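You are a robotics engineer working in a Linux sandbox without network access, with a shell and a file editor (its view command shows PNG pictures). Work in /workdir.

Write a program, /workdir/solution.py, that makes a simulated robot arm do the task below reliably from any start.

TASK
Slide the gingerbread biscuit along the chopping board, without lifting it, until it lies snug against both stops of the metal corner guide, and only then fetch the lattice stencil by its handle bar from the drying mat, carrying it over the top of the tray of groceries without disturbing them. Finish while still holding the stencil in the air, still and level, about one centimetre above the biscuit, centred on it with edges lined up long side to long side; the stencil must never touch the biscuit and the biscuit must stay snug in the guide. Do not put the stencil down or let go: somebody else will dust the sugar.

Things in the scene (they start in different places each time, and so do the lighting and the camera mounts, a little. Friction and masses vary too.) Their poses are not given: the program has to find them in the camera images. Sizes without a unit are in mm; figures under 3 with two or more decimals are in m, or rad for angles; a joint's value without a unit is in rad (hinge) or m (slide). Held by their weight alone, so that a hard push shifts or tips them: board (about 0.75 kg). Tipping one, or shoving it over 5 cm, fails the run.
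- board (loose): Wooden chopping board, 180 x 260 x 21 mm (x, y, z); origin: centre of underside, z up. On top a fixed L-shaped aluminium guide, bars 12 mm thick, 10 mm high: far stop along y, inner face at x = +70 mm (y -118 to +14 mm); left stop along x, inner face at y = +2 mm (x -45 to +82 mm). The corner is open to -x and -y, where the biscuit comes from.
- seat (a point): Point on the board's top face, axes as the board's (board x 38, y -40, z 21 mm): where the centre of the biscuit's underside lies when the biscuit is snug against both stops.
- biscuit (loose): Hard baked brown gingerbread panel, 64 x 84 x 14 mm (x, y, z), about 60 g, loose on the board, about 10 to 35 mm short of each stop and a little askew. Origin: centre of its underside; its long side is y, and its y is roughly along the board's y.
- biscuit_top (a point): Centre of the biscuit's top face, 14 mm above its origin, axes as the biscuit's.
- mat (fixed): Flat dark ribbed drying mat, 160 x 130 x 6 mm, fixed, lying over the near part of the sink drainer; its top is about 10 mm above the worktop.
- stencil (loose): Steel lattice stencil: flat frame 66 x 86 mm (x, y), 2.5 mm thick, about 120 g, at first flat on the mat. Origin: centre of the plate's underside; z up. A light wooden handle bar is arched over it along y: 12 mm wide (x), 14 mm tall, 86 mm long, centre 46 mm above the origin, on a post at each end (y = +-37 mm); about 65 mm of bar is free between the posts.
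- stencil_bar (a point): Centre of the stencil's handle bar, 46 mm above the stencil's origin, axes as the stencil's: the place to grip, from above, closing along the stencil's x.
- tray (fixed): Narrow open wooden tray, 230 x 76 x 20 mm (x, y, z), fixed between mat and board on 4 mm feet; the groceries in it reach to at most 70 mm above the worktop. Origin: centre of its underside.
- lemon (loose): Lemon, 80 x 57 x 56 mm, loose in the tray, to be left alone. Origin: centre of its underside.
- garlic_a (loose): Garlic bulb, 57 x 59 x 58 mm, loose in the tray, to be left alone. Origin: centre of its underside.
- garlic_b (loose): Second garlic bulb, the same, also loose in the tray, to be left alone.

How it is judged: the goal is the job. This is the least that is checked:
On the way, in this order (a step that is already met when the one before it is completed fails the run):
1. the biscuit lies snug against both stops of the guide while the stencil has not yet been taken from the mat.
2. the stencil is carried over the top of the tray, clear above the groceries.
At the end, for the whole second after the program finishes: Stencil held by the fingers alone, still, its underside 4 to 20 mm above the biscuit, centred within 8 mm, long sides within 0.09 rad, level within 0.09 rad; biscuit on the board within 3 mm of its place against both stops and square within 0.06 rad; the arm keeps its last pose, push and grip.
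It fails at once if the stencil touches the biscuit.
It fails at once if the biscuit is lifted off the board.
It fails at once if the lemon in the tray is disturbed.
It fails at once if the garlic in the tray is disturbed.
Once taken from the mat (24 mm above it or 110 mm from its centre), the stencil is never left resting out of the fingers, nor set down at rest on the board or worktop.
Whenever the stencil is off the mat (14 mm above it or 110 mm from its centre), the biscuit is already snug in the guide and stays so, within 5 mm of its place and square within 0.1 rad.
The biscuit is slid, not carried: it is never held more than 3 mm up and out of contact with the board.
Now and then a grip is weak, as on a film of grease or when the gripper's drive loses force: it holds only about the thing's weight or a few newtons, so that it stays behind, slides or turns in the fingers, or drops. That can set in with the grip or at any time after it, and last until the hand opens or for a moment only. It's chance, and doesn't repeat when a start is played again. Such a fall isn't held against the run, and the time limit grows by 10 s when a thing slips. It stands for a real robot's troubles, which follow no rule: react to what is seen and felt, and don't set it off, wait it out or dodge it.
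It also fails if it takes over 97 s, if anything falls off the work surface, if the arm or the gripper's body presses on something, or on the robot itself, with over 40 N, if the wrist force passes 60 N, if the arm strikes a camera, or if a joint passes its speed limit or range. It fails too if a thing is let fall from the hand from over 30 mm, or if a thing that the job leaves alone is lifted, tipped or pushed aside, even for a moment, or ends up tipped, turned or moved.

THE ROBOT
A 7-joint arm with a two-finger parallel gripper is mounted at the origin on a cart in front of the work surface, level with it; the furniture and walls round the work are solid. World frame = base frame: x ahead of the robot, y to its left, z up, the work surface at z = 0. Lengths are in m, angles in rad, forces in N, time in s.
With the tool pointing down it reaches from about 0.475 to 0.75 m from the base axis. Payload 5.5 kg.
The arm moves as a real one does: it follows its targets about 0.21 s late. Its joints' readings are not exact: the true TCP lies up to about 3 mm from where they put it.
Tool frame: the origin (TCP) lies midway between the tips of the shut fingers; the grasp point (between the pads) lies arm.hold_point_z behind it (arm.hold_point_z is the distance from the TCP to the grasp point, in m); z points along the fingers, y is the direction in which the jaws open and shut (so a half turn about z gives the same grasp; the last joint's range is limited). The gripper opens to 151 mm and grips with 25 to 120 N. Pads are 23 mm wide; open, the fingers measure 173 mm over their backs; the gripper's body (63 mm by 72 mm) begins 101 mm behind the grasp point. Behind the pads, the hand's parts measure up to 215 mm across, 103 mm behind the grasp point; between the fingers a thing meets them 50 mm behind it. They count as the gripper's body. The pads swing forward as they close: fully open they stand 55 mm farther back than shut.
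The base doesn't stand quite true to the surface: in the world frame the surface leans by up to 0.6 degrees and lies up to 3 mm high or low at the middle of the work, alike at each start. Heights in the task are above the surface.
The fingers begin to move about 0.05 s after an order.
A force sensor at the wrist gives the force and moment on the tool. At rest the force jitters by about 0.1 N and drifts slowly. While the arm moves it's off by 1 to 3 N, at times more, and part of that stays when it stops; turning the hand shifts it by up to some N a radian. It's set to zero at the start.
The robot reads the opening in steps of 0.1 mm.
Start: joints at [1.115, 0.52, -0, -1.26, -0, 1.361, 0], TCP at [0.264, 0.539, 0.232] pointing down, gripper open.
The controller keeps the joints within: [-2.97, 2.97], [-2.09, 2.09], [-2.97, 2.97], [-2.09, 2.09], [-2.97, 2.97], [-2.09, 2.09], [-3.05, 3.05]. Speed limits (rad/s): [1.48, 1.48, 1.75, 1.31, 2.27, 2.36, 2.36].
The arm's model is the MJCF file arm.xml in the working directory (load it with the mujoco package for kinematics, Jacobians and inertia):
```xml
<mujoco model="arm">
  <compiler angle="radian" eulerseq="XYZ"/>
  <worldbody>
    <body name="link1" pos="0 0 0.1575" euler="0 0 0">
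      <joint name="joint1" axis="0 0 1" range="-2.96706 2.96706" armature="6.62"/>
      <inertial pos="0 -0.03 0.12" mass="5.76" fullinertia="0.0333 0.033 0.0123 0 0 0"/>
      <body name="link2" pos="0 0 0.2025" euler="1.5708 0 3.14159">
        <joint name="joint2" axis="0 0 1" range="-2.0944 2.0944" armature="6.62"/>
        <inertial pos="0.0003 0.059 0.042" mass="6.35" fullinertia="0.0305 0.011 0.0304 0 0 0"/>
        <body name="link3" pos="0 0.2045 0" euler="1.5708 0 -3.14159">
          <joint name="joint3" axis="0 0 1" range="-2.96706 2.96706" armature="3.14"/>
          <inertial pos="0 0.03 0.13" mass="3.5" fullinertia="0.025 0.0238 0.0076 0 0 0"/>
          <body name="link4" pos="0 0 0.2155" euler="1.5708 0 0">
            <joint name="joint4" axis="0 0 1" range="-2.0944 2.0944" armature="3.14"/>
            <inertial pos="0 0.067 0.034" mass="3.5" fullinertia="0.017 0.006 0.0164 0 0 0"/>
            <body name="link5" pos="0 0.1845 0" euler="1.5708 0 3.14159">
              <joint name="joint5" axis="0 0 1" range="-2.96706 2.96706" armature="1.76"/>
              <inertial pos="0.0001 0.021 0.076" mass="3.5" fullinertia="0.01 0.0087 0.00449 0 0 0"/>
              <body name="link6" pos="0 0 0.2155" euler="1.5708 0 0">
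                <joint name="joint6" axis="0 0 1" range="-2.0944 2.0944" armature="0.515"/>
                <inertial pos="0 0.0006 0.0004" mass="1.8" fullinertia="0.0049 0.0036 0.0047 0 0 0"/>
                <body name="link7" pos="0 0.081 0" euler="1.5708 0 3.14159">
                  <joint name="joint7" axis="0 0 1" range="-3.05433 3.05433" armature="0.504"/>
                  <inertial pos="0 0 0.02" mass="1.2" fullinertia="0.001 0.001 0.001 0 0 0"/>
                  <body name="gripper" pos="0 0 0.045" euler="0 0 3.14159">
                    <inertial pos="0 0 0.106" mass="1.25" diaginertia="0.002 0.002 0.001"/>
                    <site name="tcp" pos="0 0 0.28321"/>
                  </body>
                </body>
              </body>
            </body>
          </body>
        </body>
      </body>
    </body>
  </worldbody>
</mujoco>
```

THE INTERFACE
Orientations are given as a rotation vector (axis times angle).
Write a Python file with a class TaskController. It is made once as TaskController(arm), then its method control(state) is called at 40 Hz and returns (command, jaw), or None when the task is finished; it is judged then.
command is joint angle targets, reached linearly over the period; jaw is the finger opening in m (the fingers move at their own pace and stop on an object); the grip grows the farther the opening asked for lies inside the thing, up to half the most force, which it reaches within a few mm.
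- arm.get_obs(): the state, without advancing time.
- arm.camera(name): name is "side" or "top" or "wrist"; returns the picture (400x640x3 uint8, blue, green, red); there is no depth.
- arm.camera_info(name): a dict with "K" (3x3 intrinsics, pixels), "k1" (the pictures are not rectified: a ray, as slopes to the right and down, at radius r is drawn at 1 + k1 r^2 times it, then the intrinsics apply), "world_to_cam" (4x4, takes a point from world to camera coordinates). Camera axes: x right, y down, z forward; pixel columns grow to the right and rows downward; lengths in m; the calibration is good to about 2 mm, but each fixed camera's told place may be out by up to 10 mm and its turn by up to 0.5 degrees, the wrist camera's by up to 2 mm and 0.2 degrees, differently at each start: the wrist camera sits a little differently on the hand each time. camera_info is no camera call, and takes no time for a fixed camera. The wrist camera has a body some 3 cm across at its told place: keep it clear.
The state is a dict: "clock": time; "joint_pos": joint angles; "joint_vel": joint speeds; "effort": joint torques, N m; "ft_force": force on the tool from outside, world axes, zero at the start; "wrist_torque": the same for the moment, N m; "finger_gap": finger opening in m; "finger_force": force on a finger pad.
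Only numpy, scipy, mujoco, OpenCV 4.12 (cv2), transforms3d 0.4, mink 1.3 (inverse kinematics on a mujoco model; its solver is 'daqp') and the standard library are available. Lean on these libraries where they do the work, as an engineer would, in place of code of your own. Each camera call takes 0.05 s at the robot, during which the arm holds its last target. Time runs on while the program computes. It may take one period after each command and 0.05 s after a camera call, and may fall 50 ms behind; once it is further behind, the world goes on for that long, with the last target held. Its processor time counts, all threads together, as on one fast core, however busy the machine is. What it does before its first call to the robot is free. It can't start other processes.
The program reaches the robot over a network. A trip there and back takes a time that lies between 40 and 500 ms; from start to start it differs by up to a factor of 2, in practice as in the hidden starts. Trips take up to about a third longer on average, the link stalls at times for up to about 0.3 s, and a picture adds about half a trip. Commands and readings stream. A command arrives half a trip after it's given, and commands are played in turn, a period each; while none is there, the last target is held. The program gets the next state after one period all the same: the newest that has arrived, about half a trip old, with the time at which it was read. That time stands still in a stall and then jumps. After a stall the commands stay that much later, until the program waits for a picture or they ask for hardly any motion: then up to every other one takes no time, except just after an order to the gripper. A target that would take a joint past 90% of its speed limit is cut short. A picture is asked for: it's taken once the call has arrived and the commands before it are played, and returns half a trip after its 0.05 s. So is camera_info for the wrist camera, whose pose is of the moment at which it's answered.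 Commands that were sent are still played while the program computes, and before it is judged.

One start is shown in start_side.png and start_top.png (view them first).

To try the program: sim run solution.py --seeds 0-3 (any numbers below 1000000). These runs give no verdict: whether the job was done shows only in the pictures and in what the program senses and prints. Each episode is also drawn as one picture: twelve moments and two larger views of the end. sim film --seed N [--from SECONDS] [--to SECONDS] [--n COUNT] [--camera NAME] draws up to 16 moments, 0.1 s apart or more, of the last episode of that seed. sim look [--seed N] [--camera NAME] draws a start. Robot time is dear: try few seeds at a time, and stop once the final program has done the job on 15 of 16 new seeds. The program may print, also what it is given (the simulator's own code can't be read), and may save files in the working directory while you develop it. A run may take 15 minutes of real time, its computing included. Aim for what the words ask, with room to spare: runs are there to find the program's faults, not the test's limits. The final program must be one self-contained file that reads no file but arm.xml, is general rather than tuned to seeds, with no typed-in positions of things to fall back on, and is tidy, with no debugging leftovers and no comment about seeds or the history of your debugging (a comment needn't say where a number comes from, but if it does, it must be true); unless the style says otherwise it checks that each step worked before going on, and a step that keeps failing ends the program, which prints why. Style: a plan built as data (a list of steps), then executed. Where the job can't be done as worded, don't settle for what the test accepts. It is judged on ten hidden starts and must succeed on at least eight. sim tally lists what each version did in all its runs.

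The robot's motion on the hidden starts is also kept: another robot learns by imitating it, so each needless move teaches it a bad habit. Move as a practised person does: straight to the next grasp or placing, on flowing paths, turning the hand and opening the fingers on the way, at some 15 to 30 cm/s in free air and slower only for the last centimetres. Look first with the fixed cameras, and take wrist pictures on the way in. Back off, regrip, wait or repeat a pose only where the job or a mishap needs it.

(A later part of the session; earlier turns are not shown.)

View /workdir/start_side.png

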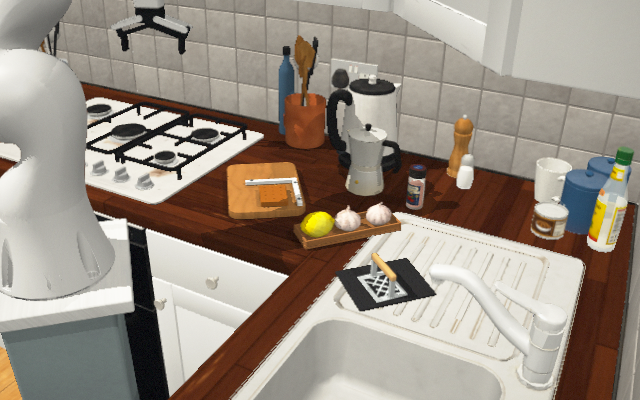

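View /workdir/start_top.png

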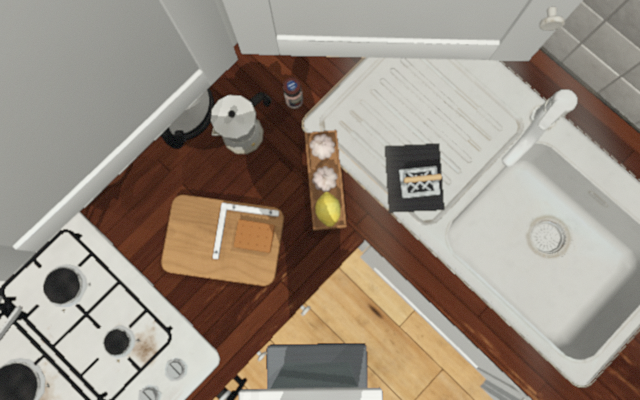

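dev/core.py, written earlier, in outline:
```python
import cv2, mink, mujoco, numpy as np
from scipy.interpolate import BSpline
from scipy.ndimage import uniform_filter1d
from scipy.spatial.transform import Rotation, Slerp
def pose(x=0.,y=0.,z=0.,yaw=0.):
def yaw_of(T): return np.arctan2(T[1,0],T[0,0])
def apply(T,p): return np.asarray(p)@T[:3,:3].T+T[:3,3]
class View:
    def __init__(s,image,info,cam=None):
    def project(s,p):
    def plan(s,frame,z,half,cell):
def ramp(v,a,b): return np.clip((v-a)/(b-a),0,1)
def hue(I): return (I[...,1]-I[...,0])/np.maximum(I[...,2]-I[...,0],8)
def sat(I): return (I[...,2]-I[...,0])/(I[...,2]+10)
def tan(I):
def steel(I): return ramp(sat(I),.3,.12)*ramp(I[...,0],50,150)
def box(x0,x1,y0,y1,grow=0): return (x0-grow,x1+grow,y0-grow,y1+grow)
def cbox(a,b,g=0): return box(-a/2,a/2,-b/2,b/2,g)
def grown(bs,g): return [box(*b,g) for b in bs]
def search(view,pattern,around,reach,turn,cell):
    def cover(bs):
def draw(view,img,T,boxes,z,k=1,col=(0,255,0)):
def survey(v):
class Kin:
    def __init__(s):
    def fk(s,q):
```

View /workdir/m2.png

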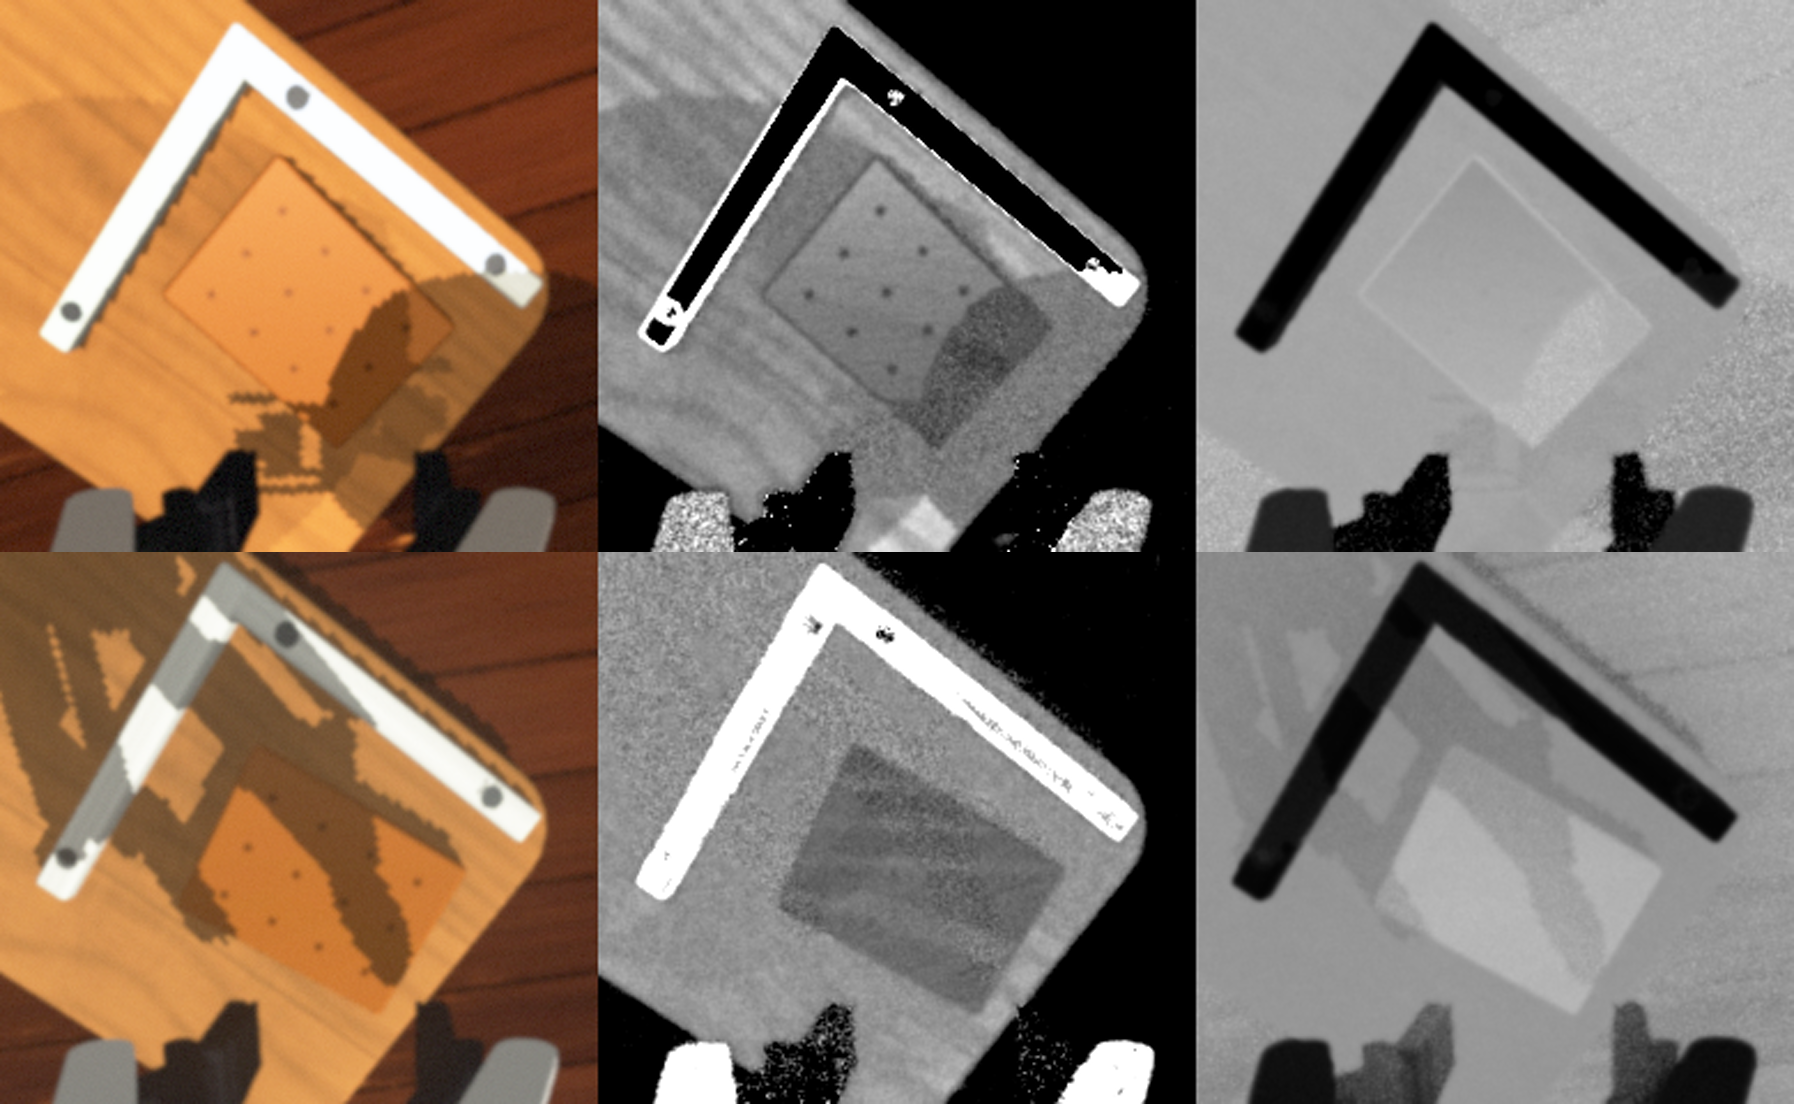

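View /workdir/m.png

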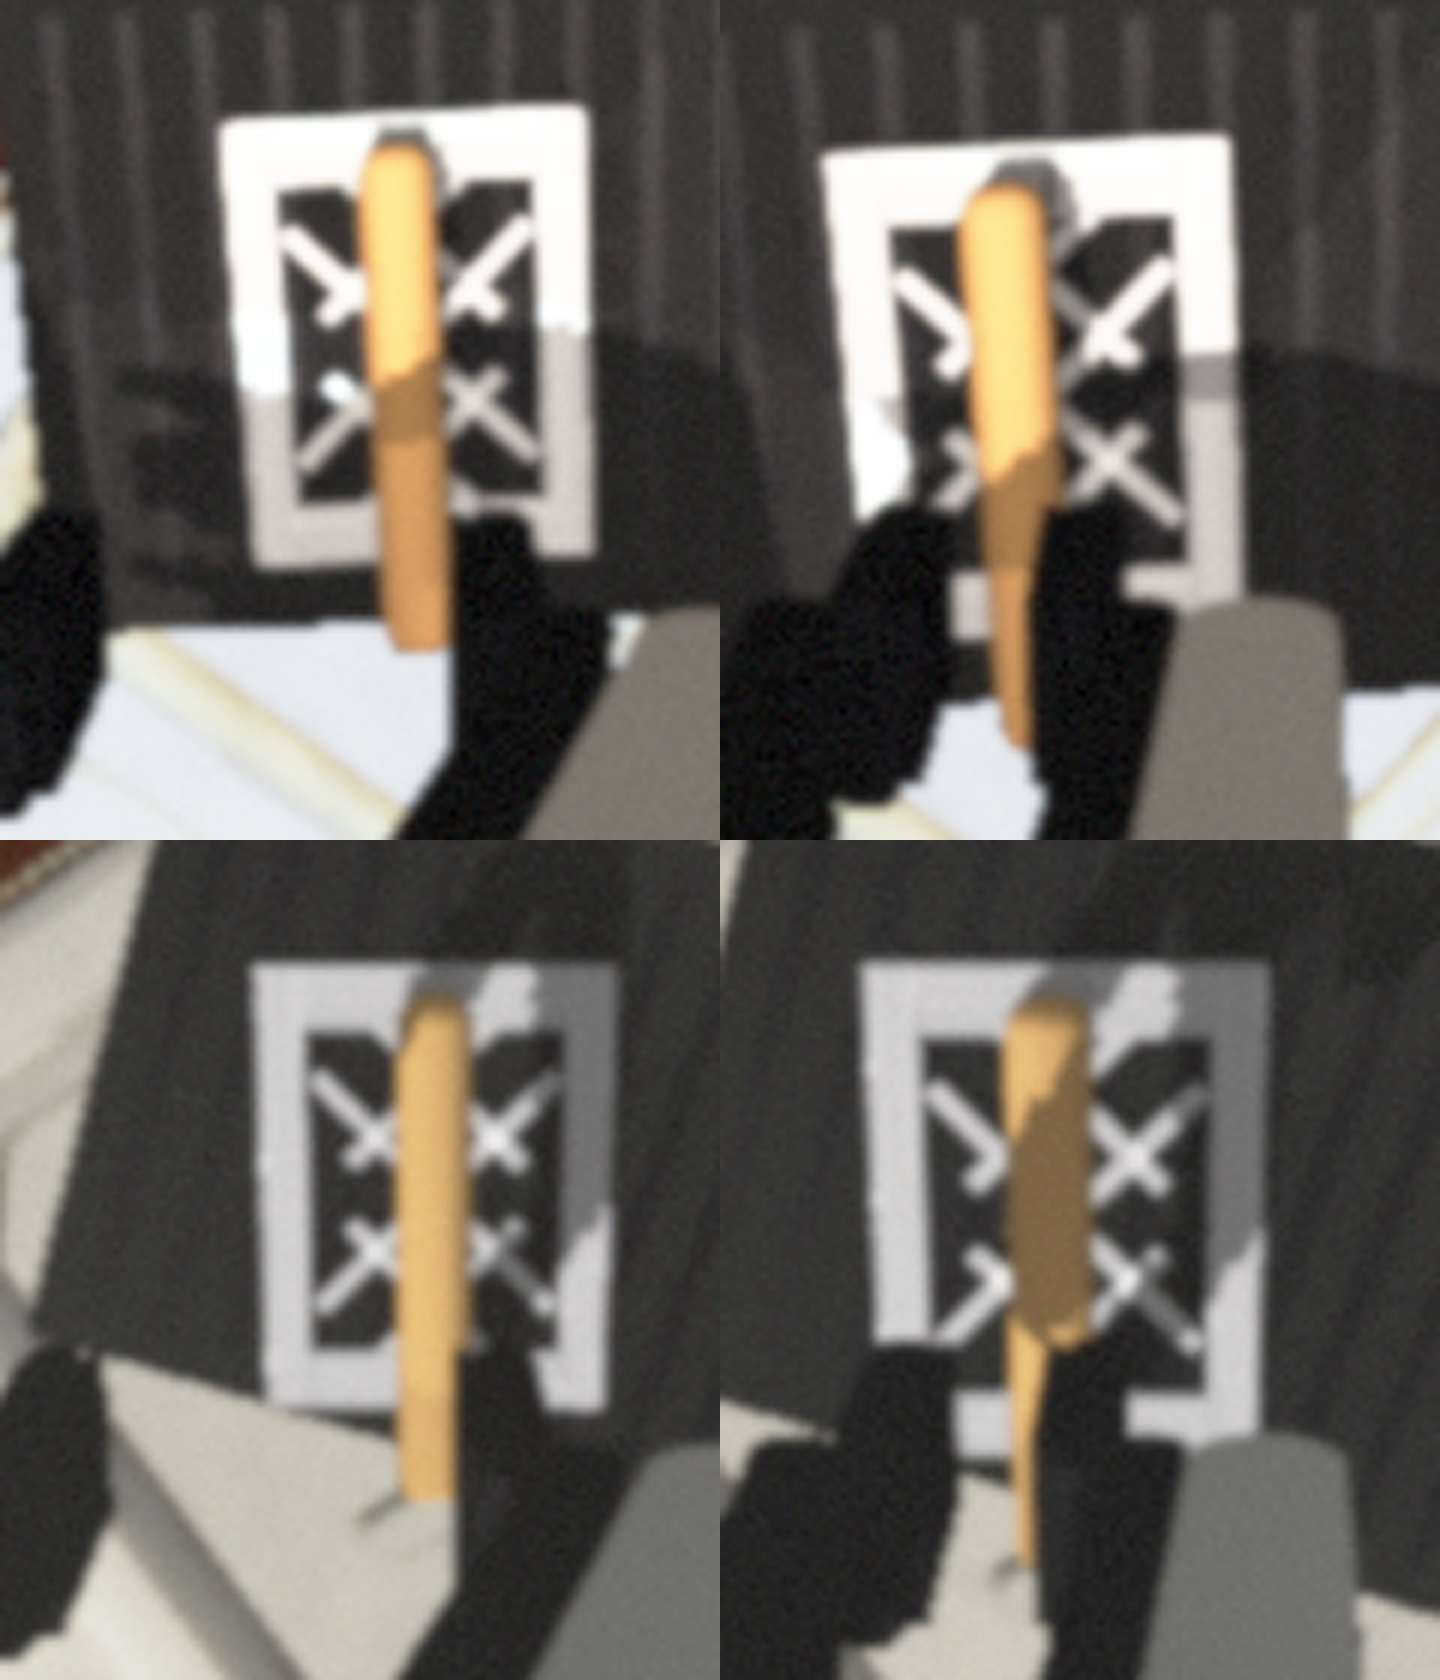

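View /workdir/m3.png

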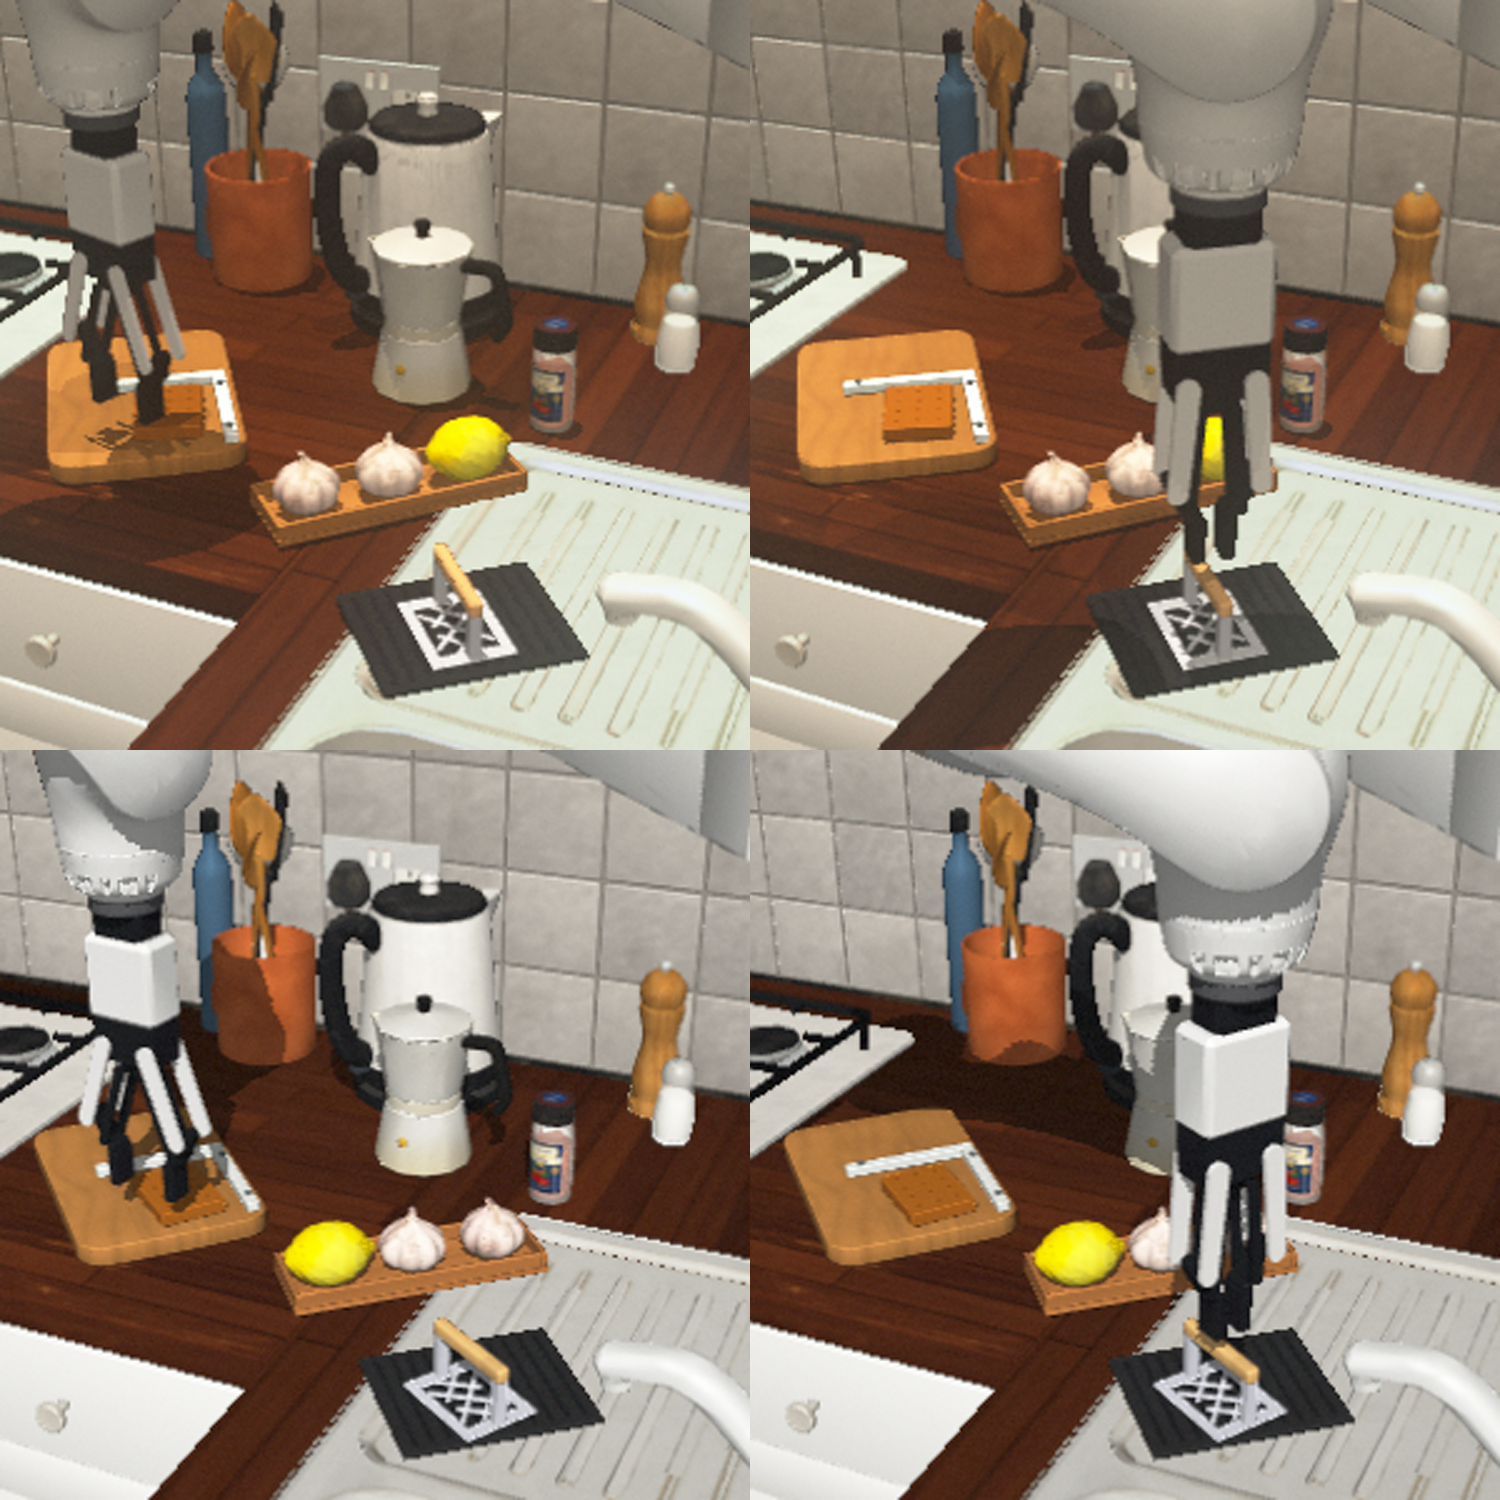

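```bash
cd /workdir; cat > dev/fit.py <<'E'
from core import *
from scipy.optimize import least_squares
from scipy.ndimage import map_coordinates
def rect(b): x0,x1,y0,y1=b;return [(x0,y0),(x1,y0),(x1,y1),(x0,y1)]
def outline(corners,z0,z1,trim=.002,step=.003):
    """rows: point(3), outward normal(3), height"""
    rows=[]
    for a,b in zip(corners,np.roll(corners,-1,0)):
        d=b-np.array(a);L=np.linalg.norm(d);d/=L
        for s in np.linspace(trim,L-trim,max(3,int(L/step))): rows.append([*(a+s*d),z0,d[1],-d[0],0,z1-z0])
    return np.array(rows)
def pale(I): return -sat(I)
def red(I): return sat(I)-np.clip(hue(I),.3,.7)
def bright(I): return (I[...,0]-.3*I[...,2])/255
def warm(I): return (I[...,2]-I[...,0])/255
def wood(I): return I[...,1]/(I[...,2]+10)*ramp(sat(I),.1,.3)
L=[(.070,-.118),(.082,-.118),(.082,.014),(-.045,.014),(-.045,.002),(.070,.002)]
BOARD_E=[(outline(L,.021,.031),pale,.08),(outline(rect(cbox(.18,.26)),0,.021,.03,.005),wood,.03)]
STEN_E=[(np.vstack([outline(rect(cbox(.066,.086)),.0015,.0025),outline(rect(cbox(.048,.064))[::-1],.0015,.0025)]),bright,.03),(outline(rect(cbox(.012,.086)),.039,.053,.003),warm,.04)]
def nudge(T,d):
    M=np.eye(4);M[:3,:3]=Rotation.from_rotvec(d[3:6]).as_matrix();M[:3,3]=d[:3];return T@M
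def fit(view,model,T0,sigma,ranges=(5,2.5),dbg=None):
    I=view.image.astype('f4');sigma=np.r_[sigma,[.5]*len(model)];x=np.zeros(len(sigma))
    for rng in ranges:
        T=nudge(T0,x*sigma);eye=apply(np.linalg.inv(T),view.cam[:3,3]);P=[];N=[];U=[];G=[];tot=0
        for g,(rows,feat,minc) in enumerate(model):
            p=rows[:,:3].copy();n=rows[:,3:6];p[:,2]+=rows[:,6]*(((eye-p)*n).sum(1)<0)
            u=view.project(apply(T,p));t=view.project(apply(T,p+np.cross([0,0,1e-3],n)))-u;t/=np.linalg.norm(t,axis=1)[:,None]
            m=t[:,::-1]*[-1,1];m*=np.sign(((view.project(apply(T,p+n*1e-3))-u)*m).sum(1))[:,None]
            s=np.arange(-rng-1,rng+1.01,.25)
            prof=0
            for k in(-1,0,1):
                xy=(u[:,None]+m[:,None]*s[:,None]+k*t[:,None]).astype('f4')
                prof=prof+cv2.remap(I,xy,None,cv2.INTER_CUBIC,borderMode=cv2.BORDER_REPLICATE)/3
            f=feat(prof);gr=f[:,:-8]-f[:,8:];j=gr.argmax(1);pk=gr.max(1)
            w=np.clip(gr-.7*pk[:,None],0,None)*(abs(np.arange(gr.shape[1])-j[:,None])<=6)
            off=(w*s[4:-4]).sum(1)/(w.sum(1)+1e-9)
            ok=(pk>minc)&(j>0)&(j<gr.shape[1]-1)&(u>3).all(1)&(u<[636,396]).all(1)
            P.append(p[ok]);N.append(m[ok]);U.append((u+m*off[:,None])[ok]);G.append(np.full(ok.sum(),g));tot+=len(p)
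        P,N,U,G=map(np.concatenate,(P,N,U,G))
        def err(x): return ((view.project(apply(nudge(T0,x*sigma),P))-U)*N).sum(1)+(x*sigma)[6+G]
        def res(x):
            e=err(x)/.5;return np.r_[np.sign(e)*np.sqrt(np.log1p(e*e)),x]
        x=least_squares(res,x,diff_step=None,max_nfev=15).x
    e=err(x)
    if dbg is not None: dbg.update(U=U,e=e,G=G,x=x*sigma)
    return nudge(T0,x*sigma),(abs(e)<.8).sum()/tot
E
cat > dev/t4.py <<'E'
import sys;sys.path.insert(0,'dev')
from fit import *
import pickle,glob,time
np.set_printoptions(precision=2,suppress=True,linewidth=160)
k=Kin();O=[];O2=[]
def show(v,d,c,r=130,kk=3):
    im=cv2.resize(v.image,None,fx=kk,fy=kk,interpolation=cv2.INTER_CUBIC)
    for u,e in zip(d['U'],d['e']): cv2.circle(im,tuple(np.round((u+.5)*kk-.5).astype(int)),2,(0,200,0) if abs(e)<.8 else (255,0,0),-1)
    return im[:900,:1300]
for f in sorted(glob.glob('dev/p1_*.pkl')):
    d=pickle.load(open(f,'rb'))
    for i,p in enumerate(d['pics']):
        v=View(p['im'],p['info']);t0=time.process_time();dbg={}
        if i<3:
            sc,T=search(v,BOARD,d['b'],(.03,.03),.1,.002)
            T,q=fit(v,BOARD_E,T,[.01,.01,.005,.005,.005,.1],dbg=dbg)
        else:
            sc,T=search(v,STEN,d['st'],(.03,.03),.15,.001)
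            T,q=fit(v,STEN_E,T,[.01,.01,.005,.005,.005,.1],dbg=dbg)
        print(i,round(sc,2),round(q,2),T[:3,3]*1e3,Rotation.from_matrix(T[:3,:3]).as_rotvec()*1e3,dbg['x'][6:],[np.median(abs(dbg['e'][dbg['G']==g])).round(2) for g in(0,1)],round(time.process_time()-t0,3))
        if i==1:
            O.append(show(v,dbg,0));O2.append(v.plan(T@pose(.02,-.06),.035,(.06,.06),.0002).astype('u1'))
        if i==3: O2.append(v.plan(T,.0025,(.06,.06),.0002).astype('u1'));O.append(show(v,dbg,0)[:,500:])
cv2.imwrite('m.png',np.vstack([np.hstack(O[:2]),np.hstack(O[2:])]))
cv2.imwrite('m2.png',np.vstack([np.hstack(O2[:2]),np.hstack(O2[2:])]))
E
python dev/t4.py
```

View /workdir/m.png

View /workdir/m2.png

```text
0 0.77 0.88 [468.54 197.44   1.48] [  -5.28    1.18 -185.58] [0.21 0.31] [np.float64(0.2), np.float64(0.14)] 0.069
1 0.77 0.87 [464.92 201.3    2.74] [  -5.62    0.98 -179.82] [0.26 0.37] [np.float64(0.24), np.float64(0.12)] 0.079
2 0.74 0.81 [465.17 201.39   1.73] [  -4.08   -0.14 -179.55] [0.19 0.26] [np.float64(0.21), np.float64(0.18)] 0.059
3 0.75 0.8 [ 602.11 -246.18   11.74] [  5.53  -6.04 -64.46] [ 0.46 -0.34] [np.float64(0.17), np.float64(0.37)] 0.076
4 0.65 0.68 [ 601.98 -245.78   12.56] [  7.1   -7.89 -66.15] [ 0.39 -0.72] [np.float64(0.14), np.float64(0.35)] 0.061
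0 0.74 0.88 [460.52 184.57   2.16] [-4.9   1.16  6.91] [0.29 0.24] [np.float64(0.25), np.float64(0.2)] 0.048
1 0.74 0.88 [457.18 188.3    3.37] [-5.85  1.05 10.61] [0.3  0.31] [np.float64(0.27), np.float64(0.19)] 0.05
2 0.73 0.84 [457.52 188.28   2.46] [-2.65 -0.71 11.57] [0.21 0.18] [np.float64(0.31), np.float64(0.2)] 0.071
3 0.71 0.78 [ 609.76 -253.87   11.82] [  7.25  -8.49 219.37] [ 0.27 -0.51] [np.float64(0.13), np.float64(0.45)] 0.058
4 0.6 0.71 [ 609.33 -253.23   12.46] [  7.36  -5.6  218.42] [ 0.27 -0.52] [np.float64(0.13), np.float64(0.31)] 0.057
```

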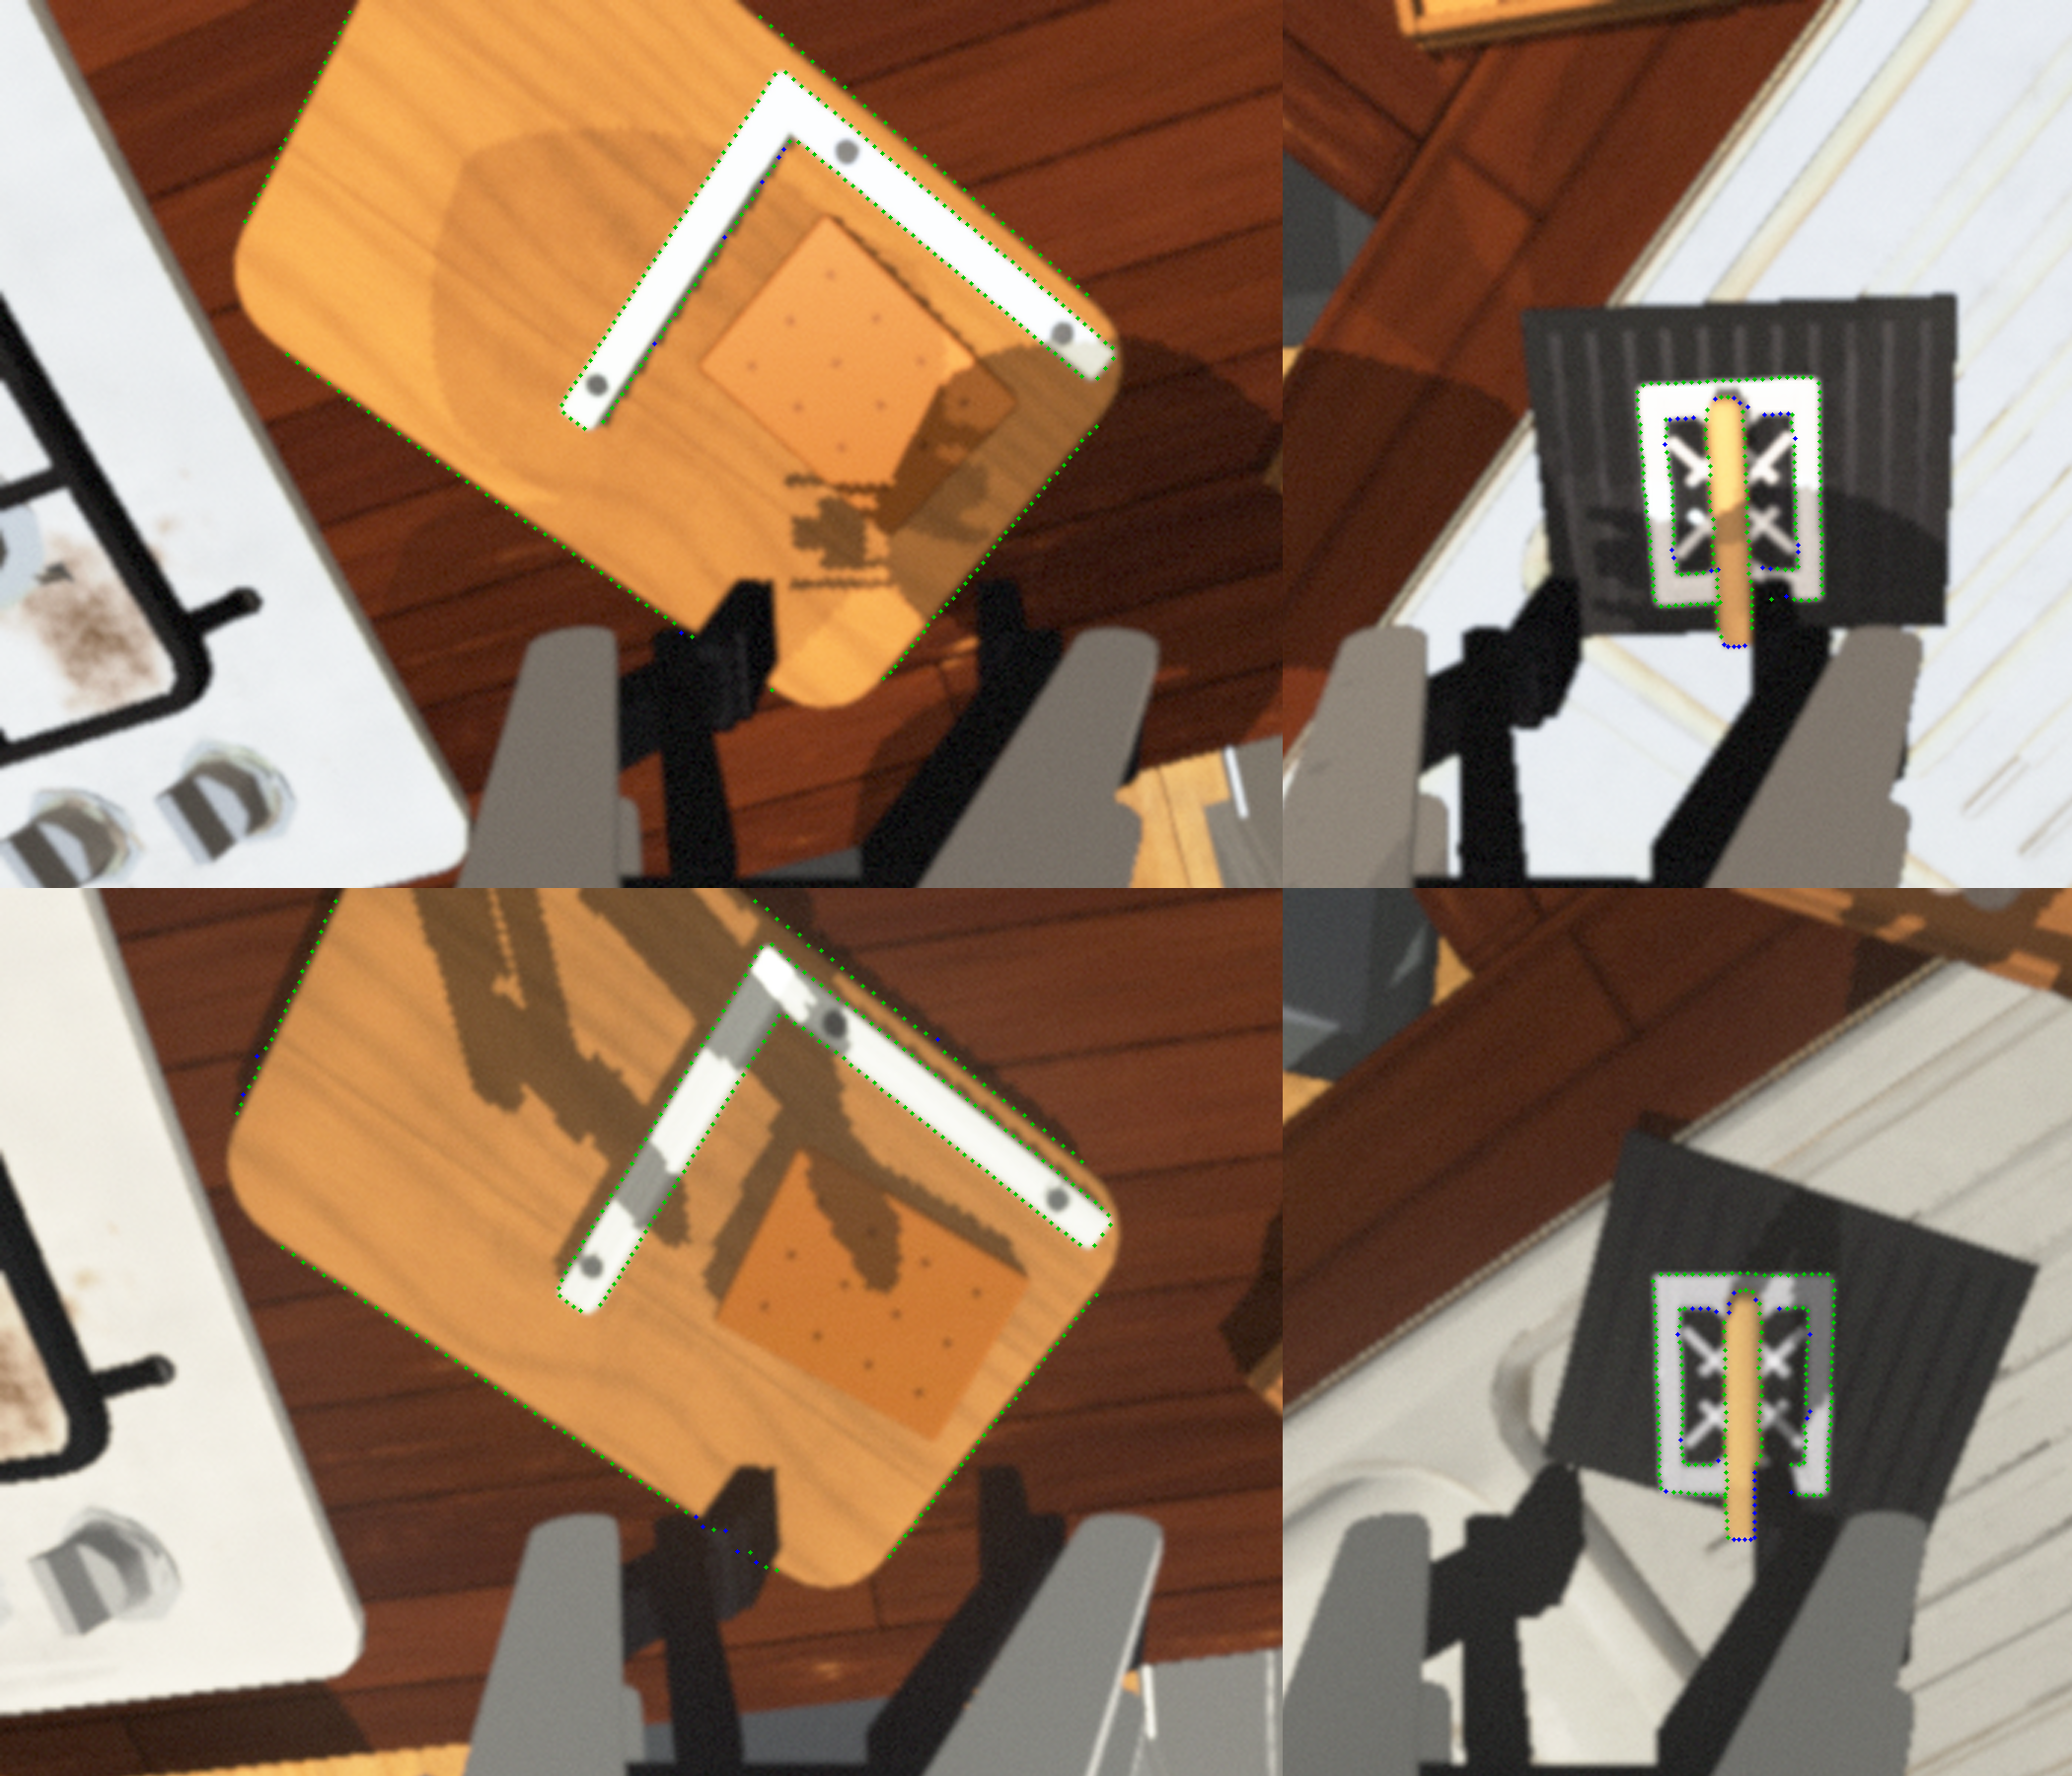

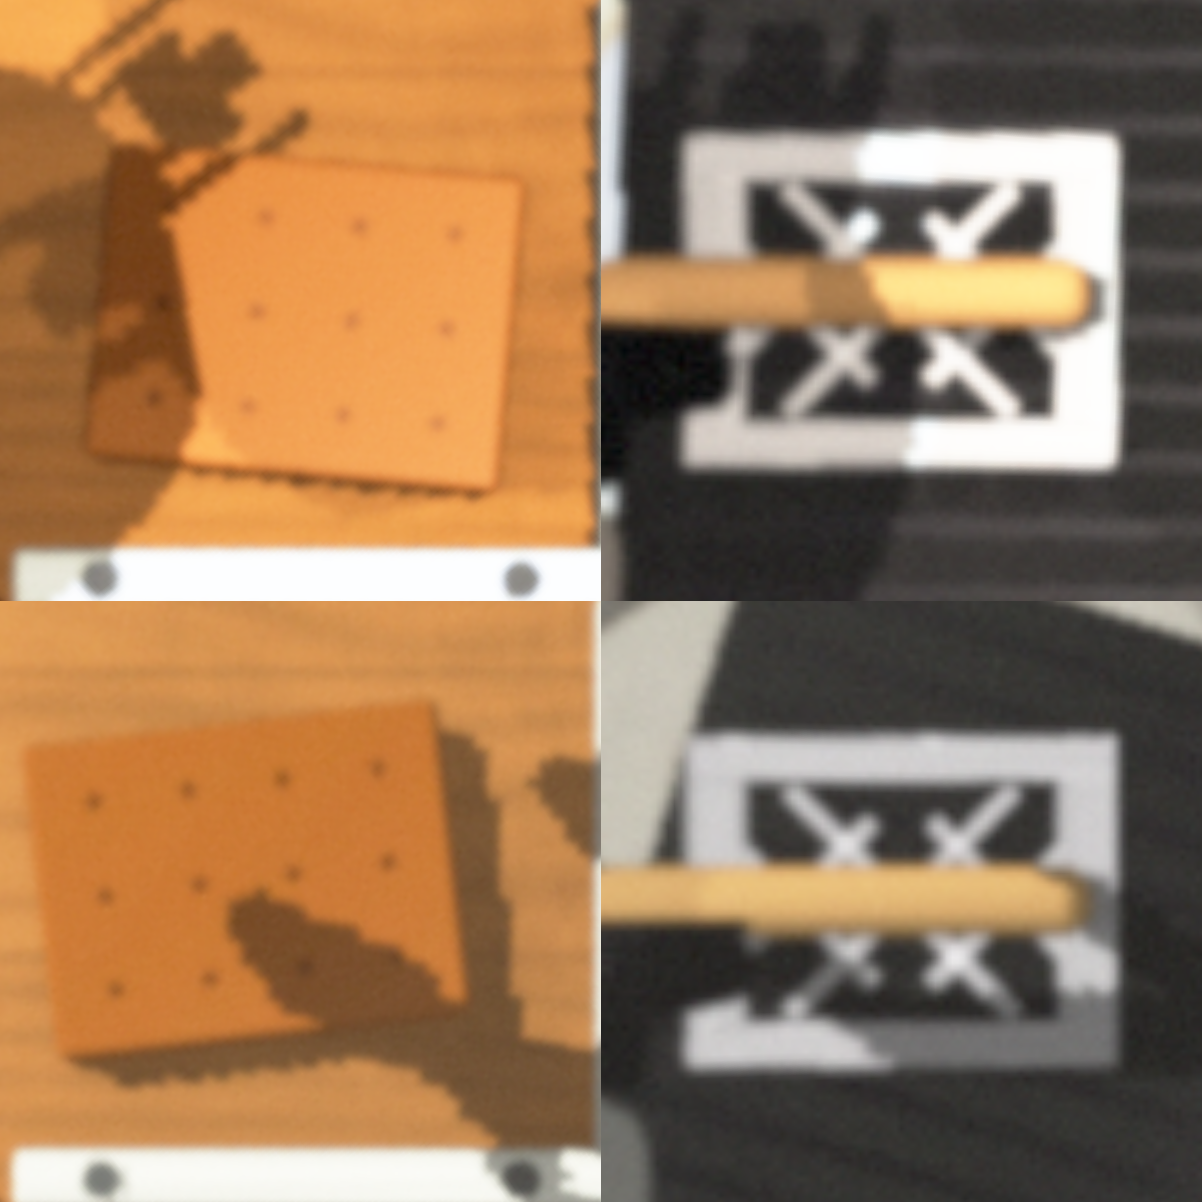

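```bash
cd /workdir; cat > dev/t5.py <<'E'
import sys;sys.path.insert(0,'dev')
from fit import *
import pickle,glob,time
from scipy.signal import lsim
np.set_printoptions(precision=3,suppress=True,linewidth=160)
k=Kin()
for f in sorted(glob.glob('dev/p1_*.pkl')):
    d=pickle.load(open(f,'rb'));lg=d['log'][:125]
    c=np.array([l[0]['clock'] for l in lg]);q=np.array([l[0]['joint_pos'] for l in lg]);u=np.array([l[1] for l in lg])
    print(c[:12],np.diff(c).max())
    t=np.arange(0,3.6,.002)
    for j in(0,3):
        U=np.interp(t,np.arange(len(u))*.025,u[:,j]-u[0,j])
        def r(p): return (np.interp(c-c[0]-p[2],t,lsim(([1],np.polymul([p[0],1],[p[1],1])),U,t)[1])-(q[:,j]-q[0,j]))*1e3
        s=least_squares(r,[.12,.05,.15]);print(j,s.x,np.std(s.fun))
    print([ (round(l[0]['clock'],2),round(l[0]['finger_gap']*1e3,1)) for l in lg[:45:3]])
    print(np.array([l[0]['ft_force'] for l in d['log'][::12]]).T.round(1))
    for p in d['pics'][1:3]:
        v=View(p['im'],p['info']);T=k.fk(p['o2']['joint_pos'])
        g=.0265;z=-.0045
        pts=[[.0115,s*y,z] for s in(1,-1) for y in(g,g+.011)]+[[-.0115,s*g,z] for s in(1,-1)]
        uv=v.project(apply(T,pts))
        im=cv2.resize(cv2.convertScaleAbs(v.image[180:240,230:360],alpha=1.8),None,fx=8,fy=8,interpolation=cv2.INTER_CUBIC)
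        for a in uv: cv2.circle(im,tuple(np.round((a-[230,180]+.5)*8).astype(int)),3,(0,255,0),-1)
        O=globals().setdefault('O',[]);O.append(im)
cv2.imwrite('m.png',np.vstack([np.hstack(O[:2]),np.hstack(O[2:])]))
E
python dev/t5.py
```

View /workdir/m.png

```text
[0.    0.317 0.342 0.367 0.383 0.408 0.467 0.492 0.5   0.525 0.55  0.592] 0.3167
0 [0.548 0.001 0.327] 11.180742366585207
3 [0.115 0.115 0.499] 5.4931869571185015
[(0.0, 150.8), (0.37, 150.8), (0.47, 150.8), (0.53, 150.8), (0.62, 141.8), (0.68, 134.3), (0.76, 121.6), (0.84, 106.6), (0.91, 93.1), (0.97, 80.5), (1.07, 65.9), (1.14, 54.2), (1.22, 53.0), (1.29, 53.0), (1.35, 53.0)]
[[ 0.   0.1  0.4  0.  -0.1 -0.2 -0.9 -0.8 -1.7 -2.1 -0.9 -1.4 -1.4 -1.3 -1.5 -1.3 -1.3 -1.5 -1.9 -0.9 -1.2  0.2 -0.3  1.5  0.5  0.6  1.1  1.2  0.9  1.5]
 [ 0.   0.4  1.1  0.4  0.4  1.   1.6  0.7  2.4  0.4  1.4  1.7  2.1  2.2  1.9  1.8  1.8  2.1  2.6  3.2  1.9  0.9  0.6 -0.3  0.  -0.6 -0.3 -0.1 -0.5  0.1]
 [ 0.  -0.1 -0.5 -0.3  0.4  0.1 -0.8  0.3  0.3  0.8  0.1  0.3 -0.   0.5  0.3 -0.   0.  -0.4  0.3  0.6 -0.2  0.9 -0.1 -0.5 -0.   0.1  0.1  0.7 -0.1 -0.2]]
[0.    0.317 0.342 0.35  0.367 0.392 0.417 0.45  0.475 0.508 0.533 0.558] 0.3167
0 [0.284 0.284 0.225] 7.491817781133544
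3 [0.12  0.12  0.461] 4.191914467000326
[(0.0, 150.8), (0.35, 150.8), (0.42, 150.8), (0.51, 149.5), (0.58, 141.8), (0.67, 130.7), (0.74, 118.8), (0.82, 104.9), (0.88, 91.4), (0.97, 76.5), (0.99, 72.5), (1.11, 54.2), (1.18, 53.0), (1.26, 53.0), (1.32, 53.0)]
[[ 0.   0.1 -0.4  0.2  0.3  0.   1.5  1.8  0.7  1.8  1.6  2.3  1.8  1.7  1.5  1.8  1.7  1.7  1.6  1.2  1.3  0.1 -1.5 -0.6 -2.  -2.4 -2.1 -2.1 -2.6 -1.8]
 [ 0.   0.1  0.4  1.5  0.4  1.4  1.1 -1.5  0.9  0.7 -0.4  0.1  0.1  0.   0.1  0.3  0.   0.2  0.2  1.6  1.4  0.4 -0.7 -1.3 -0.4 -1.7 -1.3 -1.1 -1.4 -1.9]
 [ 0.   0.1  0.6  0.5  0.3 -0.   0.8 -0.4  0.6  1.   0.2 -0.2  0.1  0.2  0.8 -0.2  0.3 -0.3 -1.1  0.   0.8  0.1 -0.   0.2  1.1  0.5  0.   0.2 -0.1  0.1]]
scipy/signal/_ltisys.py:1970: RuntimeWarning: overflow encountered in matmul
  xout[i] = xout[i-1] @ Ad + U[i-1] @ Bd0 + U[i] @ Bd1
scipy/signal/_ltisys.py:1972: RuntimeWarning: overflow encountered in matmul
  yout = squeeze(xout @ C.T) + squeeze(U @ D.T)
scipy/signal/_ltisys.py:1972: RuntimeWarning: invalid value encountered in matmul
  yout = squeeze(xout @ C.T) + squeeze(U @ D.T)
```

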